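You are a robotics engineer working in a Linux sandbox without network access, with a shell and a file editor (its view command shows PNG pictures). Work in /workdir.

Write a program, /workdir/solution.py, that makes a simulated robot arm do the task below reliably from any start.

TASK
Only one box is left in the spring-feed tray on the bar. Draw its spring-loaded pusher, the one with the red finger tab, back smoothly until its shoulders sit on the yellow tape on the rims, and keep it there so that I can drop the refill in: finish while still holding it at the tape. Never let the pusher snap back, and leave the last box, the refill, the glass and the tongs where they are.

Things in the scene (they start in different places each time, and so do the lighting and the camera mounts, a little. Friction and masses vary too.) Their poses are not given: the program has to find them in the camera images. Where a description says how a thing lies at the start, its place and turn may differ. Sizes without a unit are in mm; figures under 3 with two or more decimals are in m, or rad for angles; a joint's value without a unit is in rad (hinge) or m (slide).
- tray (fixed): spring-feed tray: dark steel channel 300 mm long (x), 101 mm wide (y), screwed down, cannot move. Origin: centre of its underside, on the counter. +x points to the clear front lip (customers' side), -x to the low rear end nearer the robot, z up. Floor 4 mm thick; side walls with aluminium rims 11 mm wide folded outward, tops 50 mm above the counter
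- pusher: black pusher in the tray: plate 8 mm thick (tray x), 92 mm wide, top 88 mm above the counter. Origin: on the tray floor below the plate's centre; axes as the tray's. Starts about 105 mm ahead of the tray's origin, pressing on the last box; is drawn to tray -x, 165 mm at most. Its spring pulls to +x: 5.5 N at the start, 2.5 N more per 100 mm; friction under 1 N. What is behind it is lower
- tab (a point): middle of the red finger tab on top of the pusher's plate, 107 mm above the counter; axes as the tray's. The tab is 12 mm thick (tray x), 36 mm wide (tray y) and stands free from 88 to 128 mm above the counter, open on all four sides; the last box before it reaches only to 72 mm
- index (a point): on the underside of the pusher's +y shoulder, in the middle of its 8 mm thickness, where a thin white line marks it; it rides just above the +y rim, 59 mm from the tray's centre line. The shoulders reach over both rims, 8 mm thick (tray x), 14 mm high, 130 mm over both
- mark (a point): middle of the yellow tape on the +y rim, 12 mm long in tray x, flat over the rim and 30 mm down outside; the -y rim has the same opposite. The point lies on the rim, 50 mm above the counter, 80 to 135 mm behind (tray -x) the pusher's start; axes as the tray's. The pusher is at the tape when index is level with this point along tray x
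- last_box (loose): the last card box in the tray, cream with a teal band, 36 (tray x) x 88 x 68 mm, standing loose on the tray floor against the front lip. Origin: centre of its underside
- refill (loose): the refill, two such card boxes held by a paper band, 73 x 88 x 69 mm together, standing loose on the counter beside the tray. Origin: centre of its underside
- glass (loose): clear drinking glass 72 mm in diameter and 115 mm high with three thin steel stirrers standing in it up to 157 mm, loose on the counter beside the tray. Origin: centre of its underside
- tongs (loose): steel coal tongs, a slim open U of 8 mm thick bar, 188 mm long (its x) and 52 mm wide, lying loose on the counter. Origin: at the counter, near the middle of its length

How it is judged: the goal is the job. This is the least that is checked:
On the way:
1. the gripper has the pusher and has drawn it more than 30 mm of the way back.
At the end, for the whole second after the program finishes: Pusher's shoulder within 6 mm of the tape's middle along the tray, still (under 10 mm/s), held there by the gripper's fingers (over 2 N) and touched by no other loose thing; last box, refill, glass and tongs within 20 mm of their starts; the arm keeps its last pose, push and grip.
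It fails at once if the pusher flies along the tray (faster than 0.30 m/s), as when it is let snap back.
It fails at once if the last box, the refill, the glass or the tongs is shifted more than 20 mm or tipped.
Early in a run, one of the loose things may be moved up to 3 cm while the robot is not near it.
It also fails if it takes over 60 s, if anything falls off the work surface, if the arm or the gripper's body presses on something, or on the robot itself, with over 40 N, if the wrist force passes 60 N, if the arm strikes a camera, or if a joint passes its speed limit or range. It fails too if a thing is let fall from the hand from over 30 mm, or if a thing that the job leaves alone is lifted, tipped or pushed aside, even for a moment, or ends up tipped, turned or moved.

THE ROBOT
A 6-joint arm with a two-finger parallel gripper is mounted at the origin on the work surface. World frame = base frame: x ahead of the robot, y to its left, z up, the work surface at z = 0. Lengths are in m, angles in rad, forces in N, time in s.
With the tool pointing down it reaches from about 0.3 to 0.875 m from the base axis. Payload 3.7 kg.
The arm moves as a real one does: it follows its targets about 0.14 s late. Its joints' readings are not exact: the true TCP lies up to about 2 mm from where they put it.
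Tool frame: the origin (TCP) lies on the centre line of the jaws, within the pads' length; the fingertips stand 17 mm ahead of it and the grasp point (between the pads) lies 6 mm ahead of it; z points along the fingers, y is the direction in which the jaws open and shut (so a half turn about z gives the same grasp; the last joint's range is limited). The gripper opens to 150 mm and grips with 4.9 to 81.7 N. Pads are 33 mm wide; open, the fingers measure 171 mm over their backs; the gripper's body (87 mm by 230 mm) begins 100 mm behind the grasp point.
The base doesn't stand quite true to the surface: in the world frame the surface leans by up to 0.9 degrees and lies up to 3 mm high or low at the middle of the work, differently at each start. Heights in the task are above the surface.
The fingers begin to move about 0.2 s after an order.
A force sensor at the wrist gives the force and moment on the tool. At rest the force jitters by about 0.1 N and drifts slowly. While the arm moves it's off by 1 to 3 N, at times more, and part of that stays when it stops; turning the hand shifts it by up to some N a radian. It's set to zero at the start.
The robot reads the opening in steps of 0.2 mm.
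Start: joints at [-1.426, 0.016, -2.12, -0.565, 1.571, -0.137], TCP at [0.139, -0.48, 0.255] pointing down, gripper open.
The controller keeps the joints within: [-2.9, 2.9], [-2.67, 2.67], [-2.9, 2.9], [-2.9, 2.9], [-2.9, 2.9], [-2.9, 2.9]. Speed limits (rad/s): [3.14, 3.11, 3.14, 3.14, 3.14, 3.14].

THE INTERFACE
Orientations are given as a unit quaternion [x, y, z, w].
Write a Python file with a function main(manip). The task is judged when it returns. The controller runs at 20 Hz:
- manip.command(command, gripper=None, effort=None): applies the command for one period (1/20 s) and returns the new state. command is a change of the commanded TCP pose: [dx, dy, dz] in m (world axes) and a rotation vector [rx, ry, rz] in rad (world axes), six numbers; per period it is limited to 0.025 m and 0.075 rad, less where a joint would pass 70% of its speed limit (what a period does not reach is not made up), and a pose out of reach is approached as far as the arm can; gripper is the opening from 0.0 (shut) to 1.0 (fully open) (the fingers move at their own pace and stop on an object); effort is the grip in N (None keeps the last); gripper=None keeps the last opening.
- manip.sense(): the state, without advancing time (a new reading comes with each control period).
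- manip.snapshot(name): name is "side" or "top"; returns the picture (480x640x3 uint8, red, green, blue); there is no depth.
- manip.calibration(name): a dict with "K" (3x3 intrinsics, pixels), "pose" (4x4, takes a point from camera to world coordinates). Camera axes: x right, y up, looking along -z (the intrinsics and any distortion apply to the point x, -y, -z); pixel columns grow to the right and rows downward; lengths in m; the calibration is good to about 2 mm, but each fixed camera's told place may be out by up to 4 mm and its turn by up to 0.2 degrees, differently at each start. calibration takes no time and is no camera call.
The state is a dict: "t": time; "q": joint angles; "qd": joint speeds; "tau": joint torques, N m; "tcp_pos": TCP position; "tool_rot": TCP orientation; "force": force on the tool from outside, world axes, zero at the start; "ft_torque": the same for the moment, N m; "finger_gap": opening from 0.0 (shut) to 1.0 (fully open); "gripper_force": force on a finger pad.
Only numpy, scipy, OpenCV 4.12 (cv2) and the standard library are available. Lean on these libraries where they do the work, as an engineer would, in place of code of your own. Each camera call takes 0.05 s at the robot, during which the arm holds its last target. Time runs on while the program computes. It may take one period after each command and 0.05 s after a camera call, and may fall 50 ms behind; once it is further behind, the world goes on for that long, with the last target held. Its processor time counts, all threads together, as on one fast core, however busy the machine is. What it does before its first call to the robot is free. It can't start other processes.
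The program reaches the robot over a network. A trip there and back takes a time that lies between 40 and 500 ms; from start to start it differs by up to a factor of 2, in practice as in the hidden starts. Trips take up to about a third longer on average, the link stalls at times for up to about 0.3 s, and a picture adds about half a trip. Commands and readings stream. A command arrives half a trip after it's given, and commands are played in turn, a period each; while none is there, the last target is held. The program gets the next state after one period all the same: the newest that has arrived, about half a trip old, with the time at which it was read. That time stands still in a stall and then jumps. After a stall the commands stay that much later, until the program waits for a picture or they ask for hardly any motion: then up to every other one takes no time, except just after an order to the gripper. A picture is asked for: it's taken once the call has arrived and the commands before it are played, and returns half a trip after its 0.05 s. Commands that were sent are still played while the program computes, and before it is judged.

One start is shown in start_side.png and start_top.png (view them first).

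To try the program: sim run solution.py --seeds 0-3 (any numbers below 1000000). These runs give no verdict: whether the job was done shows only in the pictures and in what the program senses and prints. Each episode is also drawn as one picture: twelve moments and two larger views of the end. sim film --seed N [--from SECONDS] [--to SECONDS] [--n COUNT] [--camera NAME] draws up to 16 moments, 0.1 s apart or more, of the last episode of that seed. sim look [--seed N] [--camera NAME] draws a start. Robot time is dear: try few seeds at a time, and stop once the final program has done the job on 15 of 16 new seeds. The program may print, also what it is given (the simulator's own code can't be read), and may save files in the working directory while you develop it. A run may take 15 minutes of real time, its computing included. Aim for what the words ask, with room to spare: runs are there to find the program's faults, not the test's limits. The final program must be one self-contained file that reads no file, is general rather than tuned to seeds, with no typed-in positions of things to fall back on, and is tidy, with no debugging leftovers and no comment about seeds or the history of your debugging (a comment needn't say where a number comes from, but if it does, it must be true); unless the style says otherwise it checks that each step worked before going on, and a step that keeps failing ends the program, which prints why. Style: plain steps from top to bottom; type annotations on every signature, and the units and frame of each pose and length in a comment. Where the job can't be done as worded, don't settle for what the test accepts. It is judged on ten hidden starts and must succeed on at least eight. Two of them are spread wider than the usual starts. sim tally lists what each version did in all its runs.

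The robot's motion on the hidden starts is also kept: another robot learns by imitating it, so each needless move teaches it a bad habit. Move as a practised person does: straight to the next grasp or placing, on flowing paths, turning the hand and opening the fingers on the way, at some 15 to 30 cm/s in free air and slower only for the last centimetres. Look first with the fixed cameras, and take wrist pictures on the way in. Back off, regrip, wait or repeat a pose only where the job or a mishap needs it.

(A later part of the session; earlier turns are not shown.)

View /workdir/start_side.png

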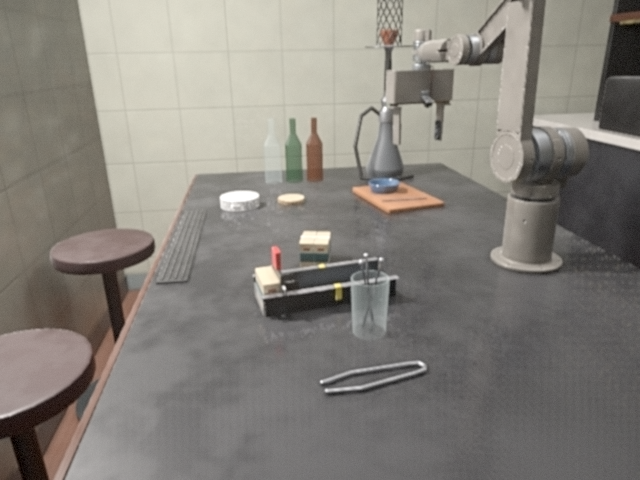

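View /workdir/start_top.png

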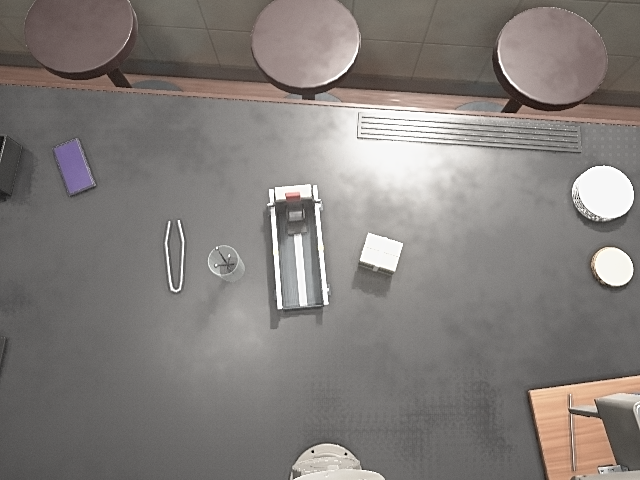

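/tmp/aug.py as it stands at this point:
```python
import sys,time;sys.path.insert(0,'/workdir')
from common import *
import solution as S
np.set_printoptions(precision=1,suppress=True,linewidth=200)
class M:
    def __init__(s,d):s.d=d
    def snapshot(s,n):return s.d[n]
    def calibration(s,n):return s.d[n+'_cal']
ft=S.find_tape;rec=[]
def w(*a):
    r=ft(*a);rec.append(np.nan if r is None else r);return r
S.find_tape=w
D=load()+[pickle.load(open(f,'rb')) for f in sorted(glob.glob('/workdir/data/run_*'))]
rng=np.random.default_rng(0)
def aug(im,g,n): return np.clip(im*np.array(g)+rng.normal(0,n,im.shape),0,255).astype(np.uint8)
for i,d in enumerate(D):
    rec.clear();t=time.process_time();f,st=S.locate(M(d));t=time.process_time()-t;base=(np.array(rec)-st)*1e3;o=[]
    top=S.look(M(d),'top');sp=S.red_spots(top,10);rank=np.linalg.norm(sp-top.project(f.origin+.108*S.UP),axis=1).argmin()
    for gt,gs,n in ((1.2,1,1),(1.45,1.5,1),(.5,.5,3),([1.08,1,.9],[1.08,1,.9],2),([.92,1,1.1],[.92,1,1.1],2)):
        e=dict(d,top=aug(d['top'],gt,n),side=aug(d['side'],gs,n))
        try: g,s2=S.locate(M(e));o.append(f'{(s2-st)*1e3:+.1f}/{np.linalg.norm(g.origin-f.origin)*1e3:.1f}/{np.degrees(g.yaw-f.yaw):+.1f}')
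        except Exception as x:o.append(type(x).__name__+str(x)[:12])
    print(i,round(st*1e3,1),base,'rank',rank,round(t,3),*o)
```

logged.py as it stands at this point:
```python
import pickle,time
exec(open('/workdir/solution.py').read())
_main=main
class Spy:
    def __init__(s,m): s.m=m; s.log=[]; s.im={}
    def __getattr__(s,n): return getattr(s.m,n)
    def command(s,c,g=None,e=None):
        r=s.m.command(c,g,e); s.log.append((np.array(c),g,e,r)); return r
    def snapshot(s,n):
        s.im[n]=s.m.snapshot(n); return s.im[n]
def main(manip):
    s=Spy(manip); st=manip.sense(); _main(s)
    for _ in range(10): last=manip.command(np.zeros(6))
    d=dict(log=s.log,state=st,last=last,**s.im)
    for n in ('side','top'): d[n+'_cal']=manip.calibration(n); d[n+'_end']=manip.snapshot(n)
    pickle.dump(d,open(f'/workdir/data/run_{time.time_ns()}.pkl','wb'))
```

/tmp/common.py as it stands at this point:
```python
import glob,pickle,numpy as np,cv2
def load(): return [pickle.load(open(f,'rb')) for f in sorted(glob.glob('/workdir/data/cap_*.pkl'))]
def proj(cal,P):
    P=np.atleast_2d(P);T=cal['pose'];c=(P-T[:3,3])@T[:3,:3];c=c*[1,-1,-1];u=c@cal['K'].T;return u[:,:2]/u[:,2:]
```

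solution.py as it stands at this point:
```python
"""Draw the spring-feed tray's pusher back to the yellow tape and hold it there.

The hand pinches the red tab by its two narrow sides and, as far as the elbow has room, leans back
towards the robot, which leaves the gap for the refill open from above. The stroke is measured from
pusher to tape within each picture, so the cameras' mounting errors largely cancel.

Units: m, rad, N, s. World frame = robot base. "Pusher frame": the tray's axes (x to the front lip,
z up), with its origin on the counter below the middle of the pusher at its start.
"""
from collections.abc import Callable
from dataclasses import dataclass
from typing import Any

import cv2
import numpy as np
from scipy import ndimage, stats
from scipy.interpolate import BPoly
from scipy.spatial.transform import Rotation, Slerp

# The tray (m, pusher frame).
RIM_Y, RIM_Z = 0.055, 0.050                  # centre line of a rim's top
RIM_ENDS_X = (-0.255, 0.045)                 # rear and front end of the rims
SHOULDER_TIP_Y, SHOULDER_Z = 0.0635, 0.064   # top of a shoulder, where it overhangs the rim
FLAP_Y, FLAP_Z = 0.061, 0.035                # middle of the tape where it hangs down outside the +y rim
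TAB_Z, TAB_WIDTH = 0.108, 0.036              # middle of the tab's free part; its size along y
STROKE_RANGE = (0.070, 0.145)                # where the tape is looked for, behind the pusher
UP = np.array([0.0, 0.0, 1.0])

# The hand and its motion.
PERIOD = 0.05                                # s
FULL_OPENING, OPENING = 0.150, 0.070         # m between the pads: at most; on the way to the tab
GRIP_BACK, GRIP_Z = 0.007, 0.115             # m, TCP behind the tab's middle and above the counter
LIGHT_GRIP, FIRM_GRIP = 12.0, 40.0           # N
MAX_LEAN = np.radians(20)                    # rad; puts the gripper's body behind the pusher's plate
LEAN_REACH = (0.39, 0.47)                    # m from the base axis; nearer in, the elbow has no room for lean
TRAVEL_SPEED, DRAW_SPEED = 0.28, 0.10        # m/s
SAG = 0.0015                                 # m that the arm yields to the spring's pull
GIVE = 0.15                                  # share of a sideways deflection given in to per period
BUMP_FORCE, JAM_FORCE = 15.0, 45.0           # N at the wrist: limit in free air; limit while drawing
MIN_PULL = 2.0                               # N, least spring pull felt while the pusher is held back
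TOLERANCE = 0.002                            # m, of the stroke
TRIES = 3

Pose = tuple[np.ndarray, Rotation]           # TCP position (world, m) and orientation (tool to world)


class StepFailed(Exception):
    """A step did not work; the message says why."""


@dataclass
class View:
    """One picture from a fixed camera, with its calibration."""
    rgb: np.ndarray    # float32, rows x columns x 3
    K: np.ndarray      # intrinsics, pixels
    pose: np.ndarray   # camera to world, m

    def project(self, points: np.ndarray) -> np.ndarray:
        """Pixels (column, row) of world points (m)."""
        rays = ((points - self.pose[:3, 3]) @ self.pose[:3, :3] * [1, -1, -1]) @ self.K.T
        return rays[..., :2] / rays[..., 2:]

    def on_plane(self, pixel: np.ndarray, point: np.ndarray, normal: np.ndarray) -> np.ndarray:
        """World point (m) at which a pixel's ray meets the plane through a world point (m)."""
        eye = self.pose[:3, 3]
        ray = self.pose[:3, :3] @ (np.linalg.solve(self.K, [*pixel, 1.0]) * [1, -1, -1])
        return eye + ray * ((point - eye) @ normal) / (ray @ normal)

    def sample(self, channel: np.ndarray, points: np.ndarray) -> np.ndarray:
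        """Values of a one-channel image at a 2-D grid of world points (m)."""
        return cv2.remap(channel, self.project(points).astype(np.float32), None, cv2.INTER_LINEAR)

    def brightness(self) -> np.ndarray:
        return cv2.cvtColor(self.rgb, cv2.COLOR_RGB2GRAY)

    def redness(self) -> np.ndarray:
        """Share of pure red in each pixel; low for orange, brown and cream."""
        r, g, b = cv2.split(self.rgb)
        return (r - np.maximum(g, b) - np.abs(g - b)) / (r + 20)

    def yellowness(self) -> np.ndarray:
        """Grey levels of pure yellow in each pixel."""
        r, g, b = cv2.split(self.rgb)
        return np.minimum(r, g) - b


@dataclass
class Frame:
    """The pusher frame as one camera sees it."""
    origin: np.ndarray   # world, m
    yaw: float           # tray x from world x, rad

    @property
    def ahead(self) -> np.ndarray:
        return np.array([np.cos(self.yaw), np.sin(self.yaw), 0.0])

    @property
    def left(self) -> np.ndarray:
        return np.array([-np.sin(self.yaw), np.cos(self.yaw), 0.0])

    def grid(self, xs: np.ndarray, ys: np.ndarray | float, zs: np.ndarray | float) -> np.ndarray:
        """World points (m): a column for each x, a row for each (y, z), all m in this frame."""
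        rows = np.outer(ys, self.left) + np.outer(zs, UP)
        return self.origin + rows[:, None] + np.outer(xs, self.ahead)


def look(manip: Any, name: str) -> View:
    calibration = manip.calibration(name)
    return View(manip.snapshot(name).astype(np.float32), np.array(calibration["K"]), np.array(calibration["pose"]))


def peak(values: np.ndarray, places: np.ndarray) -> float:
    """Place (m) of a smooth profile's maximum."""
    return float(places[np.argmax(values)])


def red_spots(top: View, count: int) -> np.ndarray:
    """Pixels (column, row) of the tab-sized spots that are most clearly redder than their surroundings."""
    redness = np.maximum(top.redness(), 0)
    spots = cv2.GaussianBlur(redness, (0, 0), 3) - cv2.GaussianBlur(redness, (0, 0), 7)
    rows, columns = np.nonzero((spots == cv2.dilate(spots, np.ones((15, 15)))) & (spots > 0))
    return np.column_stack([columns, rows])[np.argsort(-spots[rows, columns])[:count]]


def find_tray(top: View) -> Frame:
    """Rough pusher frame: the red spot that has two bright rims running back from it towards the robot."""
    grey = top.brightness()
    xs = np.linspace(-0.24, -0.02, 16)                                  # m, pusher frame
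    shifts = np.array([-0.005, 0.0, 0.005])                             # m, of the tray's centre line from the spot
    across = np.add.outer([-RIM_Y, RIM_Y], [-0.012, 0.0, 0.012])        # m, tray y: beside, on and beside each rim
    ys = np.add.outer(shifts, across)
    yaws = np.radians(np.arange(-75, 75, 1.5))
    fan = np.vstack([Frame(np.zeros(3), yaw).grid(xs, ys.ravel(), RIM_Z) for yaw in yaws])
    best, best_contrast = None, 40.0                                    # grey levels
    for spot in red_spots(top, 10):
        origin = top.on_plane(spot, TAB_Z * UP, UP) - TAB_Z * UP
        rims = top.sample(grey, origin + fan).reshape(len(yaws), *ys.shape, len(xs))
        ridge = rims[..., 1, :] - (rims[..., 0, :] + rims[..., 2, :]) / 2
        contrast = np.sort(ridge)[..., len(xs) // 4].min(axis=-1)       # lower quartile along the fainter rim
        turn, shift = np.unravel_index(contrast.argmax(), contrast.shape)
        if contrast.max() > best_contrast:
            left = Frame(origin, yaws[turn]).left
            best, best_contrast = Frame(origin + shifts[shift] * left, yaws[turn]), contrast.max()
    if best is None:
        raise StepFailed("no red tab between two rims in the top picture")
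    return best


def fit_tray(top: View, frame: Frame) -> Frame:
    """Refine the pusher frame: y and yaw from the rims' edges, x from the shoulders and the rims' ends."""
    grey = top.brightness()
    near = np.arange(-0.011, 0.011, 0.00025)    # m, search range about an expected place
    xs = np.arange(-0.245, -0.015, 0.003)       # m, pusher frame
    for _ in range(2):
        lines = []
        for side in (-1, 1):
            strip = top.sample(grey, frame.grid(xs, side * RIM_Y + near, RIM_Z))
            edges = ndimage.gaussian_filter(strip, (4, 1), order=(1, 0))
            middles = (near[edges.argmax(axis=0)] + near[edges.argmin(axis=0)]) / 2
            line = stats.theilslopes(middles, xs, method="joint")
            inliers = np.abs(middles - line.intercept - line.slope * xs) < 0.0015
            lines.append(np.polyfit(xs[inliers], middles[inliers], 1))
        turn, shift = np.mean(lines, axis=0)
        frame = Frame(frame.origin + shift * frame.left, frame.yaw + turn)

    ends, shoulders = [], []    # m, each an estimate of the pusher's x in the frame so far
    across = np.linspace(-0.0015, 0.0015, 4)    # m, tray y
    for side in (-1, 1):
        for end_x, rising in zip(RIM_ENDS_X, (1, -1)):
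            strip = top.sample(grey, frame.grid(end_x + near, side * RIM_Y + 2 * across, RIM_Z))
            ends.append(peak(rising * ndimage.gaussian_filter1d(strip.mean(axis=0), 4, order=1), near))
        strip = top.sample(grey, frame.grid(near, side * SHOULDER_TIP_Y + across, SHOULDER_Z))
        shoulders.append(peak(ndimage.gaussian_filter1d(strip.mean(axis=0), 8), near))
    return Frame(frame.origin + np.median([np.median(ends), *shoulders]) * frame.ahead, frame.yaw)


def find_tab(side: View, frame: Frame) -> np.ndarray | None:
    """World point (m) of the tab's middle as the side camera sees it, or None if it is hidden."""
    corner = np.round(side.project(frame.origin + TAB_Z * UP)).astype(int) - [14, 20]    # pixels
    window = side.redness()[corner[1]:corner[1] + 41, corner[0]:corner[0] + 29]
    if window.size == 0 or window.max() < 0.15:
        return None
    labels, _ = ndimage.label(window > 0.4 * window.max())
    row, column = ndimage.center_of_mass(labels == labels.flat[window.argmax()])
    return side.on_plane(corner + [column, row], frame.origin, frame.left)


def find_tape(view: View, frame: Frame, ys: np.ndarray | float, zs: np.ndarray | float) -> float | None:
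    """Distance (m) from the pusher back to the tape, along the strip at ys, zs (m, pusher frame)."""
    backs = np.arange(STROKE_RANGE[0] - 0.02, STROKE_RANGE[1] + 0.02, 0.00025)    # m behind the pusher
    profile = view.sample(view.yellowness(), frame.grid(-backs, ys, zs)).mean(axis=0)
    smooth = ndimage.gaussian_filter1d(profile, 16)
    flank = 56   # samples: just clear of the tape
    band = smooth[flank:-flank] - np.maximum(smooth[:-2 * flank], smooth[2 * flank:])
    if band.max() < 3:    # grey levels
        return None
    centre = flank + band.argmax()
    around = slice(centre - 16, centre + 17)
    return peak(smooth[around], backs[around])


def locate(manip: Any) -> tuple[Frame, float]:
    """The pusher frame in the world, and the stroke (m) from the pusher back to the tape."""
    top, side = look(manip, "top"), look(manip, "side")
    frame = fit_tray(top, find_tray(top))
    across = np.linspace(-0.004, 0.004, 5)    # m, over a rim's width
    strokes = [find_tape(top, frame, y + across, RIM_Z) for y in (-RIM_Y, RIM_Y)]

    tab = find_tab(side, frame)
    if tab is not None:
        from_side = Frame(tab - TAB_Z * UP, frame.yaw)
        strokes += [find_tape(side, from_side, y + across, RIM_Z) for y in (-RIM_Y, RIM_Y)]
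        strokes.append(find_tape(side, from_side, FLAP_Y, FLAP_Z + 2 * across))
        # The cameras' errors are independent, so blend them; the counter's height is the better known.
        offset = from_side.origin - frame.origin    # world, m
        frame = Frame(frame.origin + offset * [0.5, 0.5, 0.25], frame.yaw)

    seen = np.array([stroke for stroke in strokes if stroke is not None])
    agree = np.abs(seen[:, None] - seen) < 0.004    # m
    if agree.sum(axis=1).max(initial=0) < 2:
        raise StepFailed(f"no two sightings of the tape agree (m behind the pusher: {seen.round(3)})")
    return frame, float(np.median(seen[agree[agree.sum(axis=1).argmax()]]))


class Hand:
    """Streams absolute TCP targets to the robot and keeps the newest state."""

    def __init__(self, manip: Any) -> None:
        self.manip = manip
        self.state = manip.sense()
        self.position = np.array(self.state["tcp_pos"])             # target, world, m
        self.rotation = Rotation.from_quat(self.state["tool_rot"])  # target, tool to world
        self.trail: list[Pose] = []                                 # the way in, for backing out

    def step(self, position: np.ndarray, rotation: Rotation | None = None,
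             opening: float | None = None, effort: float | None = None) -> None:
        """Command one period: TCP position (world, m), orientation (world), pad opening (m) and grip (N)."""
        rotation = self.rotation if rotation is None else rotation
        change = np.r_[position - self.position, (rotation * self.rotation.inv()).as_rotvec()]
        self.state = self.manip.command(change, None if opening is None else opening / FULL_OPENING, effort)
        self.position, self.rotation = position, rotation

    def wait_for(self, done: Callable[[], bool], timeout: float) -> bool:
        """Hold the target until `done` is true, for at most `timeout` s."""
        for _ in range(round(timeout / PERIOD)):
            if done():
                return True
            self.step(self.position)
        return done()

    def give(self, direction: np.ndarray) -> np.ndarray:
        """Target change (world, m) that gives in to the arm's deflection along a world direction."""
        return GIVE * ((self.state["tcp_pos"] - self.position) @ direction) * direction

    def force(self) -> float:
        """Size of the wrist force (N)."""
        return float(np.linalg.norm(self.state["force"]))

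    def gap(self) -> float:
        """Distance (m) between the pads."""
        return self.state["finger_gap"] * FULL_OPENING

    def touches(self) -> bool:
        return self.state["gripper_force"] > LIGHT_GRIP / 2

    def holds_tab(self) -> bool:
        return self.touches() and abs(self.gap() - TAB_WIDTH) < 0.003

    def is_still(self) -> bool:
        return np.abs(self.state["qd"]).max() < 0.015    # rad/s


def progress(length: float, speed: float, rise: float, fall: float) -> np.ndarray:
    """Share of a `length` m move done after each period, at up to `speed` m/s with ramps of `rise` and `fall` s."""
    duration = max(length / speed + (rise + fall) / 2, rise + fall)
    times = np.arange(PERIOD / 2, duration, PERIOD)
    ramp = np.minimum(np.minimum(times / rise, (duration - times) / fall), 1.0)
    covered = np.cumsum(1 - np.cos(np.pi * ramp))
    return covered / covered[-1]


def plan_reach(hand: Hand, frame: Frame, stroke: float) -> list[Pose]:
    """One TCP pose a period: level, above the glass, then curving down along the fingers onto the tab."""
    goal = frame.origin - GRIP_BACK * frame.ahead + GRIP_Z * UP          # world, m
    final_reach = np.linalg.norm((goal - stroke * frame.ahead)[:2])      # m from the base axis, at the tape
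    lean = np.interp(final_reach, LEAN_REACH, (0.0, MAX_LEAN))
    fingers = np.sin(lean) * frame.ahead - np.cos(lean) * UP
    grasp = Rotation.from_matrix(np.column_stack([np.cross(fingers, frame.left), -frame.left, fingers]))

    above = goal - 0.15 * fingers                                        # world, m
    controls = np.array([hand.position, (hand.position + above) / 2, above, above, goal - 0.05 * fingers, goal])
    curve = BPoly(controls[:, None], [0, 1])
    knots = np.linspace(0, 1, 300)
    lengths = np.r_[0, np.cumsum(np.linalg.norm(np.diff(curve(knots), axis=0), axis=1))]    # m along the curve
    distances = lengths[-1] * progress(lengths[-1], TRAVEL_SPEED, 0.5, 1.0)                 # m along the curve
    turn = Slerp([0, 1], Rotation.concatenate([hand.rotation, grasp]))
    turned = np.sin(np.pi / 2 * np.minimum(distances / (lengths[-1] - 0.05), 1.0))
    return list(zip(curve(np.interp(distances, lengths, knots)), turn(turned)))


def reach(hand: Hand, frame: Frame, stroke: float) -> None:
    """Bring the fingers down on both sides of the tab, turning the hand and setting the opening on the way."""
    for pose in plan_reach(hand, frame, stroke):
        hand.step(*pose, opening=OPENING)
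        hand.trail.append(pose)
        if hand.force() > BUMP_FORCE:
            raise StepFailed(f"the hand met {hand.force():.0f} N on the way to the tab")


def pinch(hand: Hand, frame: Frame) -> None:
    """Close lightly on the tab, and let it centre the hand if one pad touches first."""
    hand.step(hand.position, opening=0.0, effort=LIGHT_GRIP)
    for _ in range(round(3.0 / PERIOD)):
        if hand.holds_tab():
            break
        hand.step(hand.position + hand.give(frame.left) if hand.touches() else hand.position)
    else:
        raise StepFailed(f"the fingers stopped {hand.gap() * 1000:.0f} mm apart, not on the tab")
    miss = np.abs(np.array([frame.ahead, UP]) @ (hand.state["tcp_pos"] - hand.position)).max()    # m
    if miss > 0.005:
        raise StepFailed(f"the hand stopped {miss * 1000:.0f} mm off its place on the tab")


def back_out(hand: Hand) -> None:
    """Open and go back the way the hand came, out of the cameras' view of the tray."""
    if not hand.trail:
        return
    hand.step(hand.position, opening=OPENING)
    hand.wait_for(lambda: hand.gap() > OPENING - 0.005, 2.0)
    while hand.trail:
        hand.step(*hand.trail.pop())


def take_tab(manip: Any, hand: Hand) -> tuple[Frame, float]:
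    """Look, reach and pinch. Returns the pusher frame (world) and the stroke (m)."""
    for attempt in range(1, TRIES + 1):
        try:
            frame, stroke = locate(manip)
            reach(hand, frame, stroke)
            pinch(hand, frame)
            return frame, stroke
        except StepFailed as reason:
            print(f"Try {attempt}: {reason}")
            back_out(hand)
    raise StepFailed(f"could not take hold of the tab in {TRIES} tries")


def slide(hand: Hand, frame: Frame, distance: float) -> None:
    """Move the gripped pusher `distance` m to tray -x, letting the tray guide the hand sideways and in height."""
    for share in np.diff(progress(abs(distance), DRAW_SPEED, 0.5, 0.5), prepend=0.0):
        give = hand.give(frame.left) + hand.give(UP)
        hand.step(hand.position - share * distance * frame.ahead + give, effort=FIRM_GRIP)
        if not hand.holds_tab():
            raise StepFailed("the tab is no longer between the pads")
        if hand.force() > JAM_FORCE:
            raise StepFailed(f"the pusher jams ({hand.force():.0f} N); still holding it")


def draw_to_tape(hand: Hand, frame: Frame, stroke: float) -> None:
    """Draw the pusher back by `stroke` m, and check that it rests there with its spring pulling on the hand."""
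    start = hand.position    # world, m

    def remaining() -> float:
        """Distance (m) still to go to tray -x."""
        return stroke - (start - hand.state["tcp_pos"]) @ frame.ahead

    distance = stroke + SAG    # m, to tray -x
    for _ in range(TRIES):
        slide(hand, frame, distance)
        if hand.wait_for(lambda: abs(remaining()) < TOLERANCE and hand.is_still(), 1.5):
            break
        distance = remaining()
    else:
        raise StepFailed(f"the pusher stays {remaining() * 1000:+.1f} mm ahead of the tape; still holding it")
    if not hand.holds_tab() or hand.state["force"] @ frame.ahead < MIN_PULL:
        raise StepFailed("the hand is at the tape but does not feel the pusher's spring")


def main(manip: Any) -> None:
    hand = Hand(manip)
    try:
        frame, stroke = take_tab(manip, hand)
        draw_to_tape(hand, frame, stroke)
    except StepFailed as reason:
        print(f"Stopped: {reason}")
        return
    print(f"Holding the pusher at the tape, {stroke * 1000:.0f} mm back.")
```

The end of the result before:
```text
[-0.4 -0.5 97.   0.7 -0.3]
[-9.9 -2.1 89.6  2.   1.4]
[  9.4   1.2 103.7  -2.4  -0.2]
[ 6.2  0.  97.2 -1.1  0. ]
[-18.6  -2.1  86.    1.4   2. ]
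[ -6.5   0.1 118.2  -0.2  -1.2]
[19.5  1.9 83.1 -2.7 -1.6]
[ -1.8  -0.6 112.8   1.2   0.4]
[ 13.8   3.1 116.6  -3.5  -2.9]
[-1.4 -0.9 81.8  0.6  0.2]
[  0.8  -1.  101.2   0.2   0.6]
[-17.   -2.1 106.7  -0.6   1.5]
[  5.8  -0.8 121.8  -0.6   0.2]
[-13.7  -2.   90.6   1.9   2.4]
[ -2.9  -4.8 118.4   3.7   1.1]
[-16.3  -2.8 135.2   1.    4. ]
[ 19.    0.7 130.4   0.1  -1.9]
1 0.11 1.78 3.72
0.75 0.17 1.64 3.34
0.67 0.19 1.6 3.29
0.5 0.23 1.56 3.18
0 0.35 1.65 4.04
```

```bash
cd /workdir; python3 - <<'E'
s=open('solution.py').read()
a=s.index('def locate');b=s.index('class Hand')
s=s[:a]+'''def agreed_stroke(cameras: list[list[float | None]]) -> float:
    """Stroke (m) from each camera's sightings of the tape (m): strays are dropped, then each camera has one vote."""
    seen = np.array([stroke for sightings in cameras for stroke in sightings if stroke is not None])
    agree = np.abs(seen[:, None] - seen) < 0.005    # m
    if agree.sum(axis=1).max(initial=0) < 2:
        raise StepFailed(f"no two sightings of the tape agree (m behind the pusher: {seen.round(3)})")
    trusted = set(seen[agree[agree.sum(axis=1).argmax()]])
    kept = [[stroke for stroke in sightings if stroke in trusted] for sightings in cameras]
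    return float(np.mean([np.median(sightings) for sightings in kept if sightings]))


def locate(manip: Any) -> tuple[Frame, float]:
    """The pusher frame in the world, and the stroke (m) from the pusher back to the tape."""
    top, side = look(manip, "top"), look(manip, "side")
    frame = fit_tray(top, find_tray(top))
    across = np.linspace(-0.004, 0.004, 5)    # m, over a rim's width
    rims = [(y + across, RIM_Z) for y in (-RIM_Y, RIM_Y)]    # strips (y, z): m, pusher frame
    flap = (FLAP_Y, FLAP_Z + 2 * across)
    sightings = [[find_tape(top, frame, *strip) for strip in rims]]

    tab = find_tab(side, frame)
    if tab is not None:
        from_side = Frame(tab - TAB_Z * UP, frame.yaw)
        sightings.append([find_tape(side, from_side, *strip) for strip in (*rims, flap)])
        # The cameras' errors are independent, so blend them; the counter's height is the better known.
        offset = from_side.origin - frame.origin    # world, m
        frame = Frame(frame.origin + offset * [0.5, 0.5, 0.25], frame.yaw)
    return frame, agreed_stroke(sightings)


'''+s[b:]
s=s.replace('LIGHT_GRIP, FIRM_GRIP = 12.0, 40.0           # N','LIGHT_GRIP, FIRM_GRIP = 8.0, 40.0            # N')
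open('solution.py','w').write(s)
E
cd /tmp; python3 aug.py | cut -c1-52 | awk 'NR%3==2'; cd /workdir; sim run logged.py --seeds 200-205 | grep -v -e drawn -e printed;  sim run logged.py --seeds 206-211 | grep -v -e drawn -e printed; cd /tmp; python3 ev.py 12
```

View /tmp/a.png

```text
1 89.9 [ 0.4  0.4 -0.4 -0.4  0.6] rank 0 0.036 -0.4/
4 129.0 [ 0.5 -0.5  0.   0.5 -0.5] rank 0 0.032 +0.3
7 119.1 [ 0.9  0.2 -0.6 -0.6 -0.8] rank 0 0.034 -0.8
10 106.1 [-0.3 -0.6 -0.1  0.4  2.2] rank 0 0.041 +0.
13 131.1 [-0.4 -0.4 -0.1  0.4  1.4] rank 0 0.038 +0.
16 101.2 [ 0.3  0.6 -0.4 -0.4  0.6] rank 0 0.041 +0.
19 117.0 [ 1.5  1.  -1.3 -1.5  1.8] rank 0 0.035 +1.
22 110.9 [-0.2 -0.4  0.6  0.3 -0.7] rank 0 0.038 +0.
25 97.3 [ 0.8  0.3 -1.  -0.5 -0.5] rank 0 0.037 -1.0
28 96.7 [-0.4 -0.7  0.6  0.6  0.6] rank 0 0.039 +0.3
31 80.9 [-0.4 -0.7  0.6  0.3  1.8] rank 0 0.038 +0.6
34 82.2 [ 0.3  0.1 -0.2 -0.2  0.1] rank 0 0.035 +0.1
37 121.6 [-0.1 -0.6  0.4  0.4  0.4] rank 0 0.032 -0.
40 137.8 [-1.8 -1.3  0.7  3.   1.5] rank 0 0.043 +1.
seed 200: ran (9.08 s)
  peaks (forces smoothed over 0.04 s; joint_speed as a share of its limit): {'wrist_N': 17.81, 'joint_speed': 0.23}
    Holding the pusher at the tape, 103 mm back.
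seed 201: ran (9.17 s)
  peaks (forces smoothed over 0.04 s; joint_speed as a share of its limit): {'wrist_N': 12.18, 'joint_speed': 0.22}
    Holding the pusher at the tape, 96 mm back.
seed 202: ran (9.27 s)
  peaks (forces smoothed over 0.04 s; joint_speed as a share of its limit): {'wrist_N': 13.18, 'joint_speed': 0.28}
    Holding the pusher at the tape, 119 mm back.
seed 203: ran (8.77 s)
  peaks (forces smoothed over 0.04 s; joint_speed as a share of its limit): {'wrist_N': 15.43, 'joint_speed': 0.27}
    Holding the pusher at the tape, 118 mm back.
seed 204: ran (9.16 s)
  peaks (forces smoothed over 0.04 s; joint_speed as a share of its limit): {'wrist_N': 12.27, 'joint_speed': 0.24}
    Holding the pusher at the tape, 135 mm back.
seed 205: ran (9.16 s)
  peaks (forces smoothed over 0.04 s; joint_speed as a share of its limit): {'wrist_N': 10.92, 'joint_speed': 0.23}
    Holding the pusher at the tape, 113 mm back.
6 run
seed 206: ran (8.72 s)
  peaks (forces smoothed over 0.04 s; joint_speed as a share of its limit): {'wrist_N': 9.17, 'joint_speed': 0.23}
    Holding the pusher at the tape, 85 mm back.
seed 207: ran (8.67 s)
  peaks (forces smoothed over 0.04 s; joint_speed as a share of its limit): {'wrist_N': 9.08, 'joint_speed': 0.29}
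    Holding the pusher at the tape, 91 mm back.
seed 208: ran (8.37 s)
  peaks (forces smoothed over 0.04 s; joint_speed as a share of its limit): {'wrist_N': 11.73, 'joint_speed': 0.31}
    Holding the pusher at the tape, 84 mm back.
seed 209: ran (9.54 s)
  peaks (forces smoothed over 0.04 s; joint_speed as a share of its limit): {'wrist_N': 17.96, 'joint_speed': 0.28}
    Holding the pusher at the tape, 130 mm back.
seed 210: ran (9.67 s)
  peaks (forces smoothed over 0.04 s; joint_speed as a share of its limit): {'wrist_N': 22.94, 'joint_speed': 0.26}
    Holding the pusher at the tape, 135 mm back.
seed 211: ran (9.38 s)
  peaks (forces smoothed over 0.04 s; joint_speed as a share of its limit): {'wrist_N': 12.55, 'joint_speed': 0.23}
    Holding the pusher at the tape, 116 mm back.
6 run
0 stroke 118.5 err -0.4 periods 66 14 34 8 Fmax [9.1 5.1 8.7] Fend [ 8.9 -1.6 -8.7] yz [  0.7 116.2] vmax 0.1 grip 40 q3 -2.71
1 stroke 102.6 err -0.5 periods 69 13 31 8 Fmax [ 8.8 17.2  9.6] Fend [ 8.8  2.7 -9.6] yz [  4.5 114.9] vmax 0.1 grip 40 q3 -2.45
2 stroke 117.6 err -0.9 periods 62 15 34 8 Fmax [ 9.1 11.8  9.8] Fend [ 8.9  7.7 -9.8] yz [ -4.5 115.1] vmax 0.1 grip 40 q3 -2.71
3 stroke 96.3 err -0.3 periods 68 13 30 11 Fmax [ 9.4 16.2  6.5] Fend [ 8.3 -0.8 -6.1] yz [ -2.9 115. ] vmax 0.1 grip 40 q3 -2.37
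4 stroke 112.5 err -0.2 periods 61 17 33 9 Fmax [9.2 6.7 5.8] Fend [ 9.2 -1.1 -5.7] yz [ -1.8 115.4] vmax 0.1 grip 40 q3 -2.42
5 stroke 135.2 err 0.2 periods 72 12 37 7 Fmax [9.8 6.4 5.5] Fend [ 9.6  5.1 -5.5] yz [  0.3 116. ] vmax 0.1 grip 40 q3 -2.52
6 stroke 83.7 err -0.5 periods 64 12 27 7 Fmax [9.  4.  7.4] Fend [ 8.3 -1.6 -7.4] yz [  0.6 116.2] vmax 0.1 grip 40 q3 -2.71
7 stroke 84.8 err -0.5 periods 65 14 27 8 Fmax [8.6 1.8 4.4] Fend [ 8.4  0.5 -3.7] yz [ -0.4 114.9] vmax 0.1 grip 40 q3 -2.41
8 stroke 91.4 err 0.2 periods 70 12 29 6 Fmax [8.6 9.5 5.8] Fend [ 7.8  0.8 -3.4] yz [ -1.3 116.8] vmax 0.1 grip 40 q3 -2.72
9 stroke 129.5 err 0.1 periods 63 14 36 10 Fmax [ 9.5 16.6 10.8] Fend [  9.5   2.4 -10.8] yz [  3.6 117.4] vmax 0.1 grip 40 q3 -2.71
10 stroke 134.9 err -0.5 periods 68 23 37 9 Fmax [13.8 16.8 12.1] Fend [  9.   -3.  -12.1] yz [  6.8 117. ] vmax 0.1 grip 40 q3 -2.71
11 stroke 116.4 err -0.3 periods 75 15 34 8 Fmax [ 9.3 15.4  6.3] Fend [ 9.1 -4.  -6.3] yz [  3.4 116.6] vmax 0.1 grip 40 q3 -2.52
```

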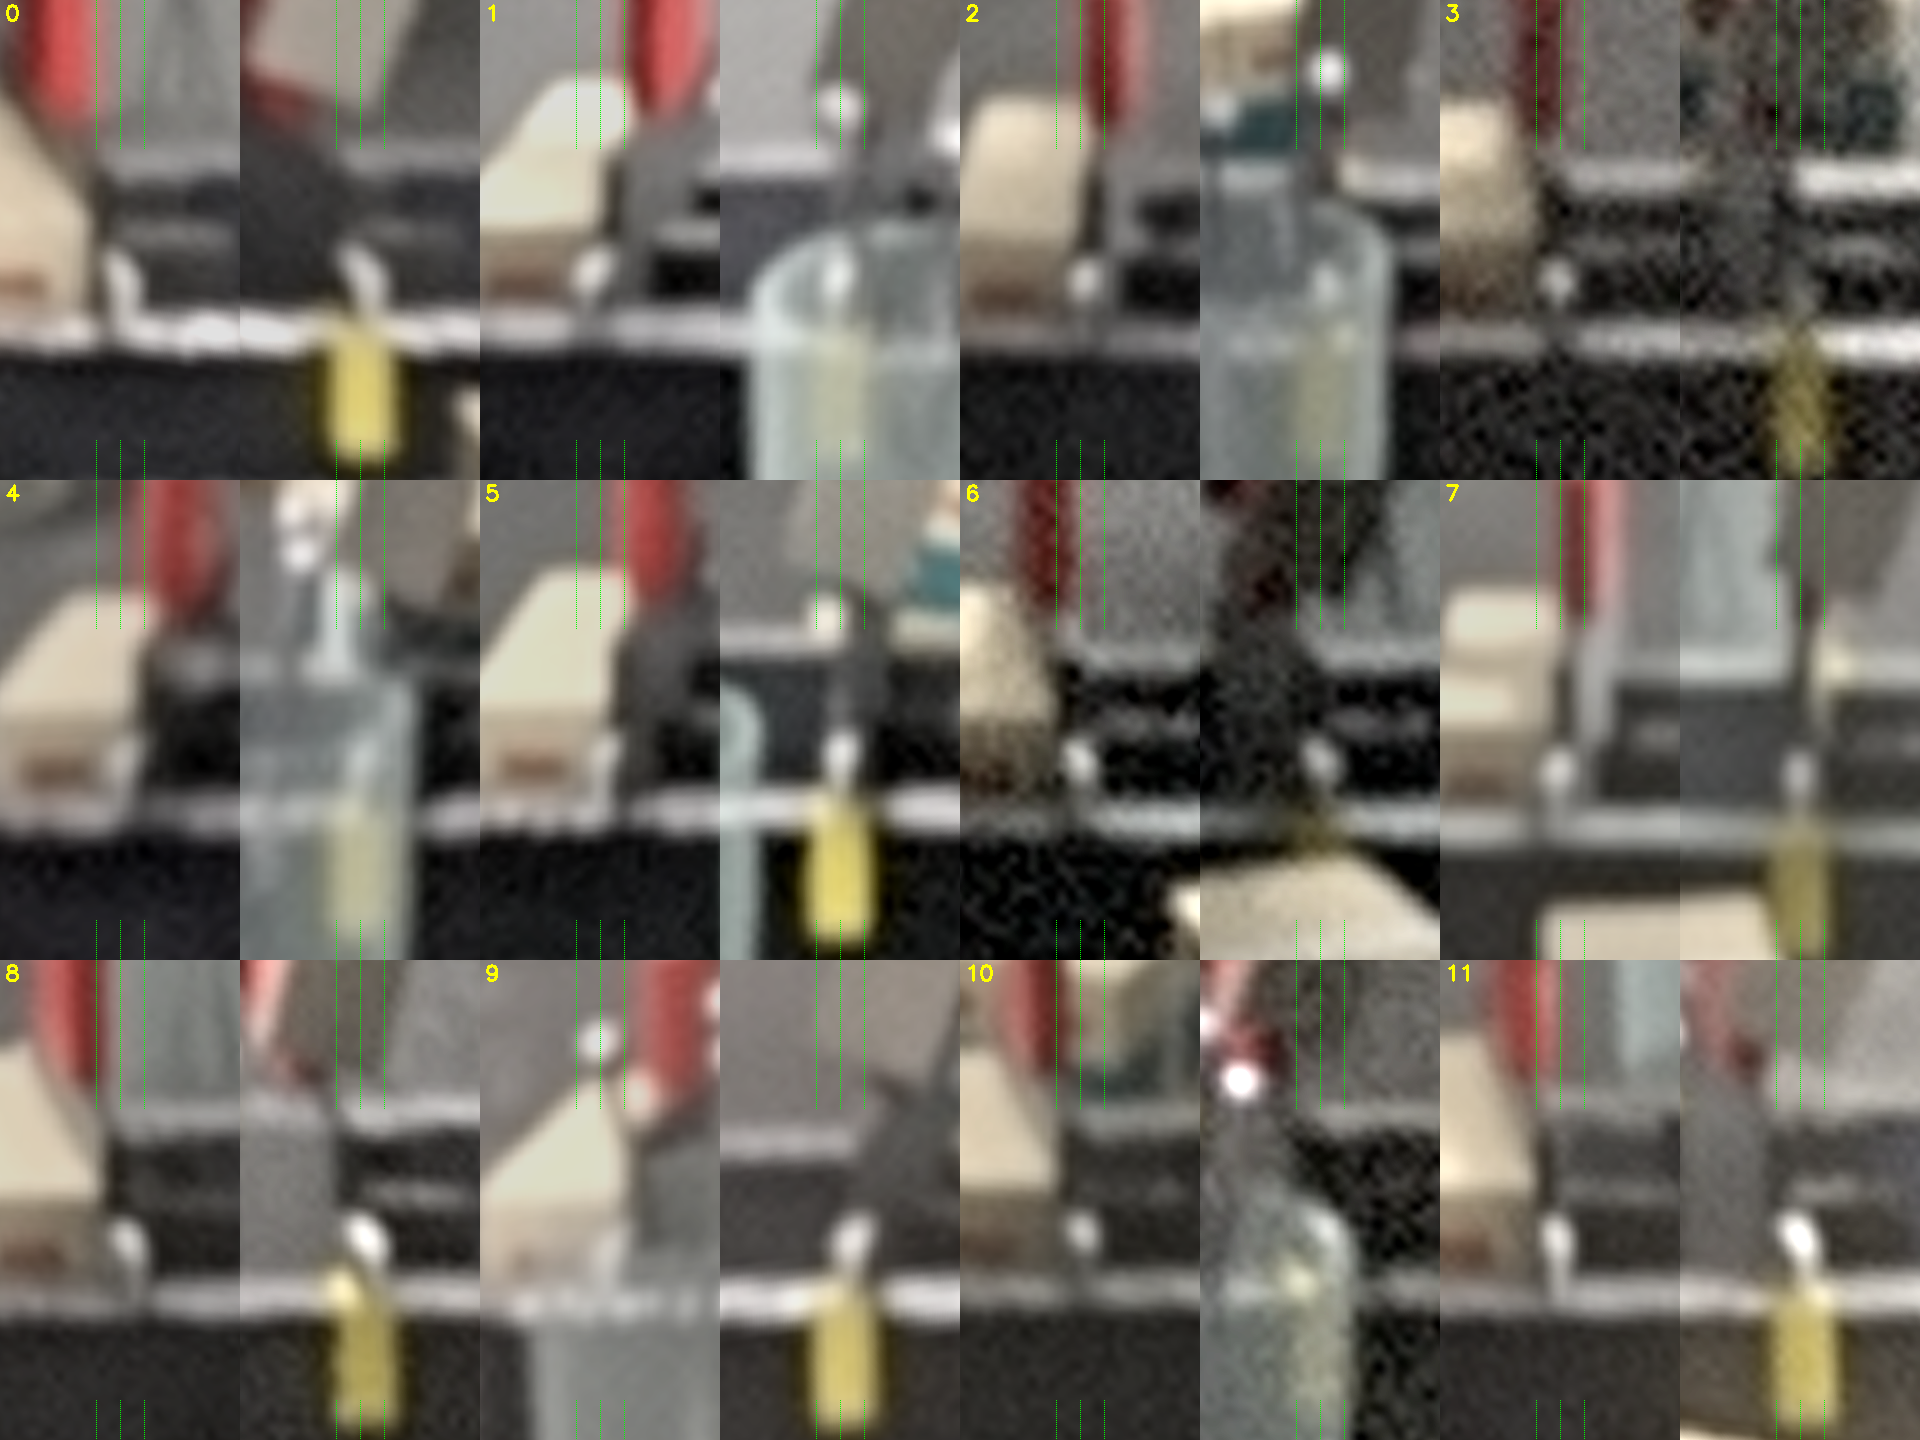

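```bash
cd /workdir; sim run solution.py --seeds 212-215 | grep -v -e drawn -e printed; cd /tmp; python3 -c "
from common import *
t=[]
for fn in sorted(glob.glob('/workdir/data/run_*'))[-12:]:
    d=pickle.load(open(fn,'rb'));a,b=[cv2.cvtColor(d[k][170:400,190:460],cv2.COLOR_RGB2GRAY) for k in('side','side_end')]
    t.append(cv2.resize(np.dstack([a,a,b]),None,fx=1.7,fy=1.7))
cv2.imwrite('a.png',np.vstack([np.hstack(t[k:k+4]) for k in (0,4,8)]))
im=[cv2.imread(glob.glob(f'/workdir/pics/film_*_{s}.png')[0]) for s in range(212,216)]
t=[np.vstack([cv2.resize(i[85:180,90:240],(900,400),interpolation=2)[::2],cv2.resize(i[845:1035,780:1080],(900,570),interpolation=2)]) for i in im]
cv2.imwrite('b.png',np.vstack([np.hstack(t[:2]),np.hstack(t[2:])]))
"; cd /workdir; mkdir -p dev; mv cap.py probe.py logged.py miss.py data dev/; rm -rf __pycache__; sim tally; awk 'length>120' solution.py
```

View /tmp/a.png

View /tmp/b.png

```text
seed 212: ran (8.63 s)
  peaks (forces smoothed over 0.04 s; joint_speed as a share of its limit): {'wrist_N': 20.81, 'joint_speed': 0.27}
    Holding the pusher at the tape, 126 mm back.
seed 213: ran (8.02 s)
  peaks (forces smoothed over 0.04 s; joint_speed as a share of its limit): {'wrist_N': 16.21, 'joint_speed': 0.26}
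    Holding the pusher at the tape, 113 mm back.
seed 214: ran (8.62 s)
  peaks (forces smoothed over 0.04 s; joint_speed as a share of its limit): {'wrist_N': 18.22, 'joint_speed': 0.27}
    Holding the pusher at the tape, 109 mm back.
seed 215: ran (8.15 s)
  peaks (forces smoothed over 0.04 s; joint_speed as a share of its limit): {'wrist_N': 9.65, 'joint_speed': 0.22}
    Holding the pusher at the tape, 108 mm back.
4 run
version 1, cap.py: 2 runs, on seeds 0-1; peak wrist force 0 N, highest fall 0 mm, largest shift of a thing to be left alone 0 mm
version 2, cap.py: 22 runs, on seeds 2-23; peak wrist force 0 N, highest fall 0 mm, largest shift of a thing to be left alone 0 mm
version 3, probe.py: 1 runs, on seeds 11; peak wrist force 17 N, highest fall 0 mm, largest shift of a thing to be left alone 0 mm
version 4, probe.py: 1 runs, on seeds 9; peak wrist force 26 N, highest fall 0 mm, largest shift of a thing to be left alone 0 mm
version 5, logged.py: 30 runs, on seeds 30-33,100-112,115,200-211; peak wrist force 33 N, highest fall 0 mm, largest shift of a thing to be left alone 0 mm
version 6, miss.py: 1 runs, on seeds 31; peak wrist force 12 N, highest fall 0 mm, largest shift of a thing to be left alone 0 mm
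version 7, solution.py: 4 runs, on seeds 112-115; peak wrist force 33 N, highest fall 0 mm, largest shift of a thing to be left alone 0 mm
version 8, solution.py as it stands: 4 runs, on seeds 212-215; peak wrist force 21 N, highest fall 0 mm, largest shift of a thing to be left alone 0 mm
```

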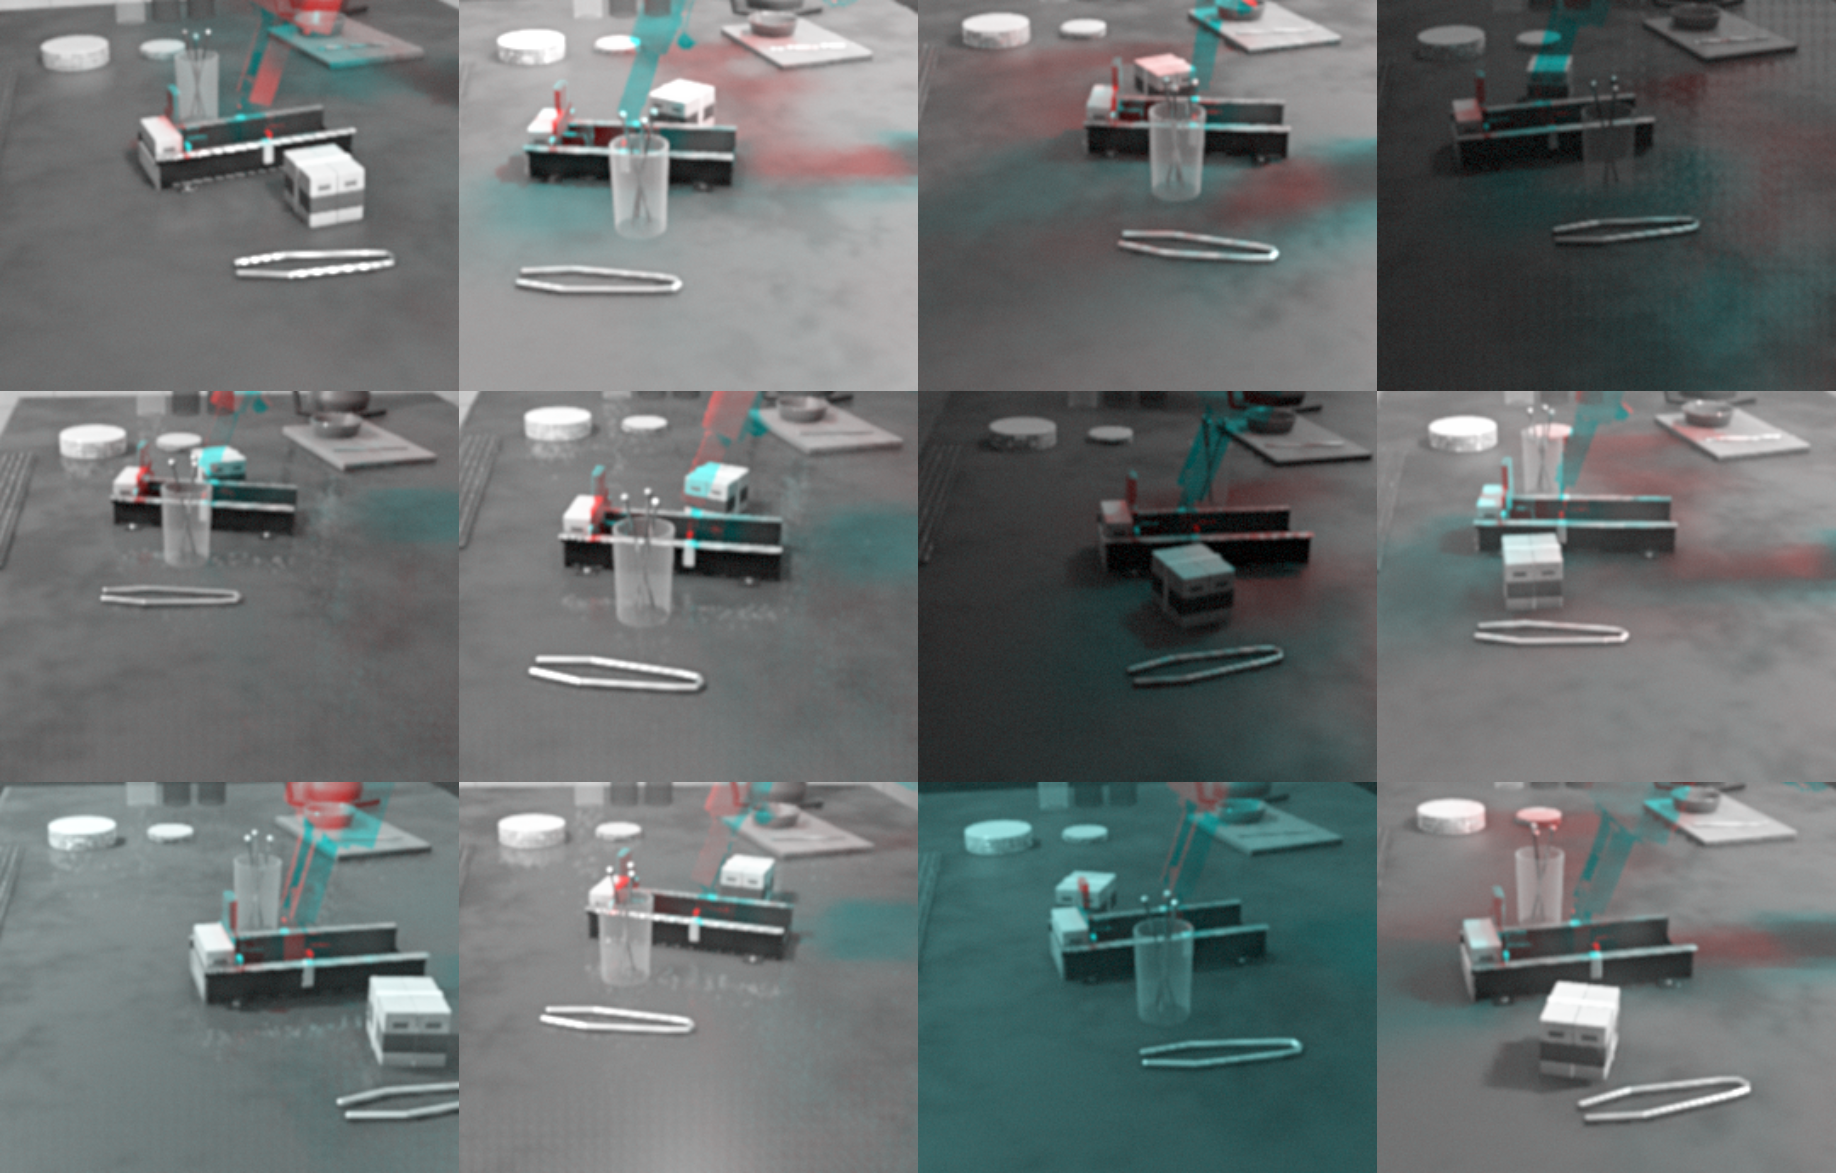

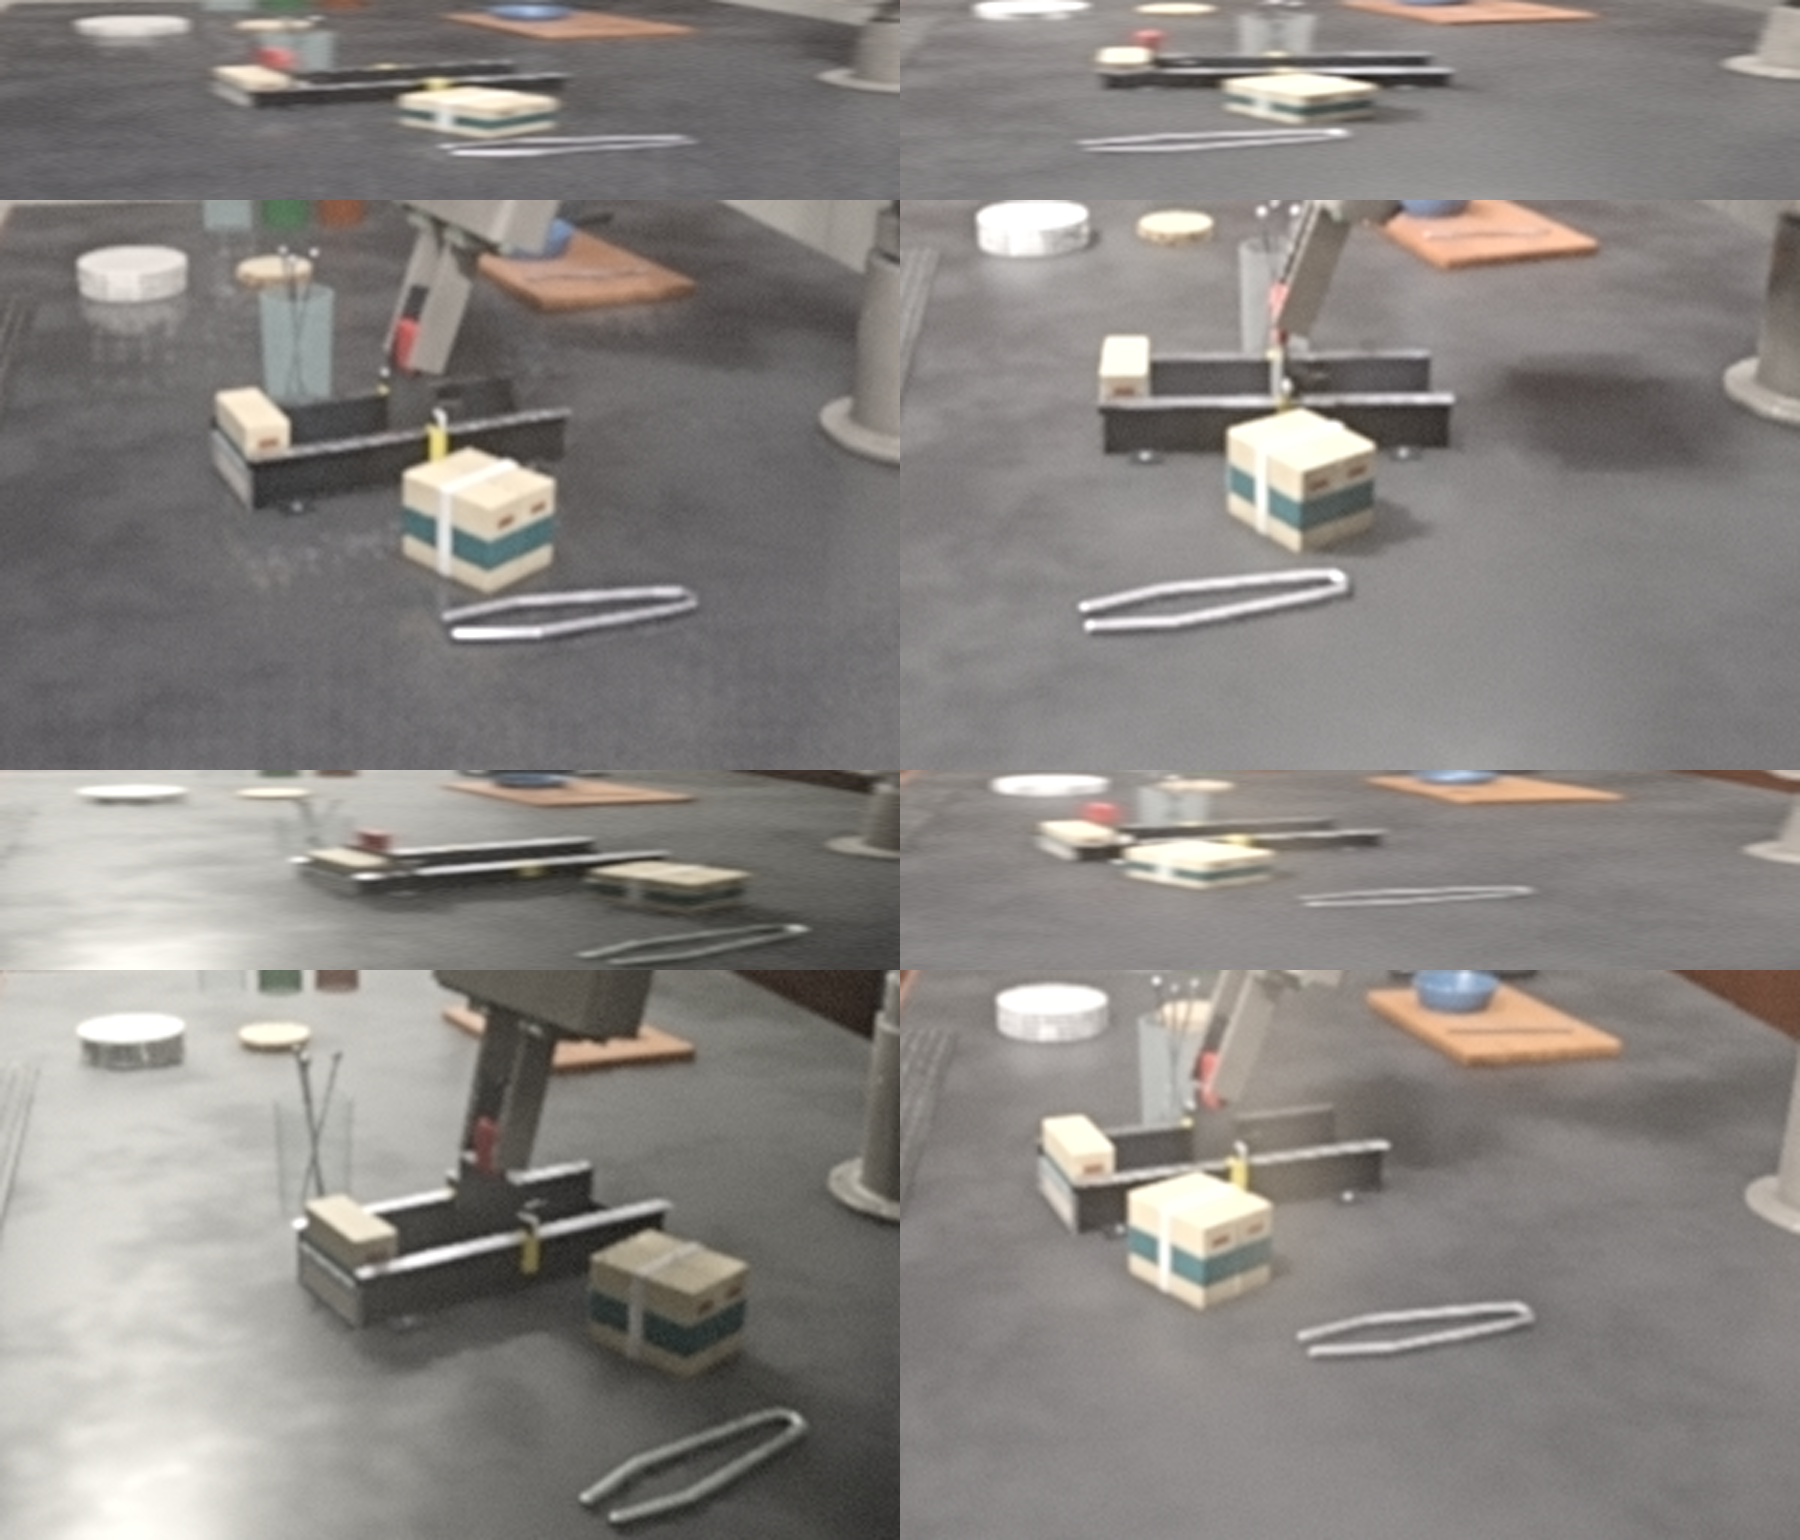

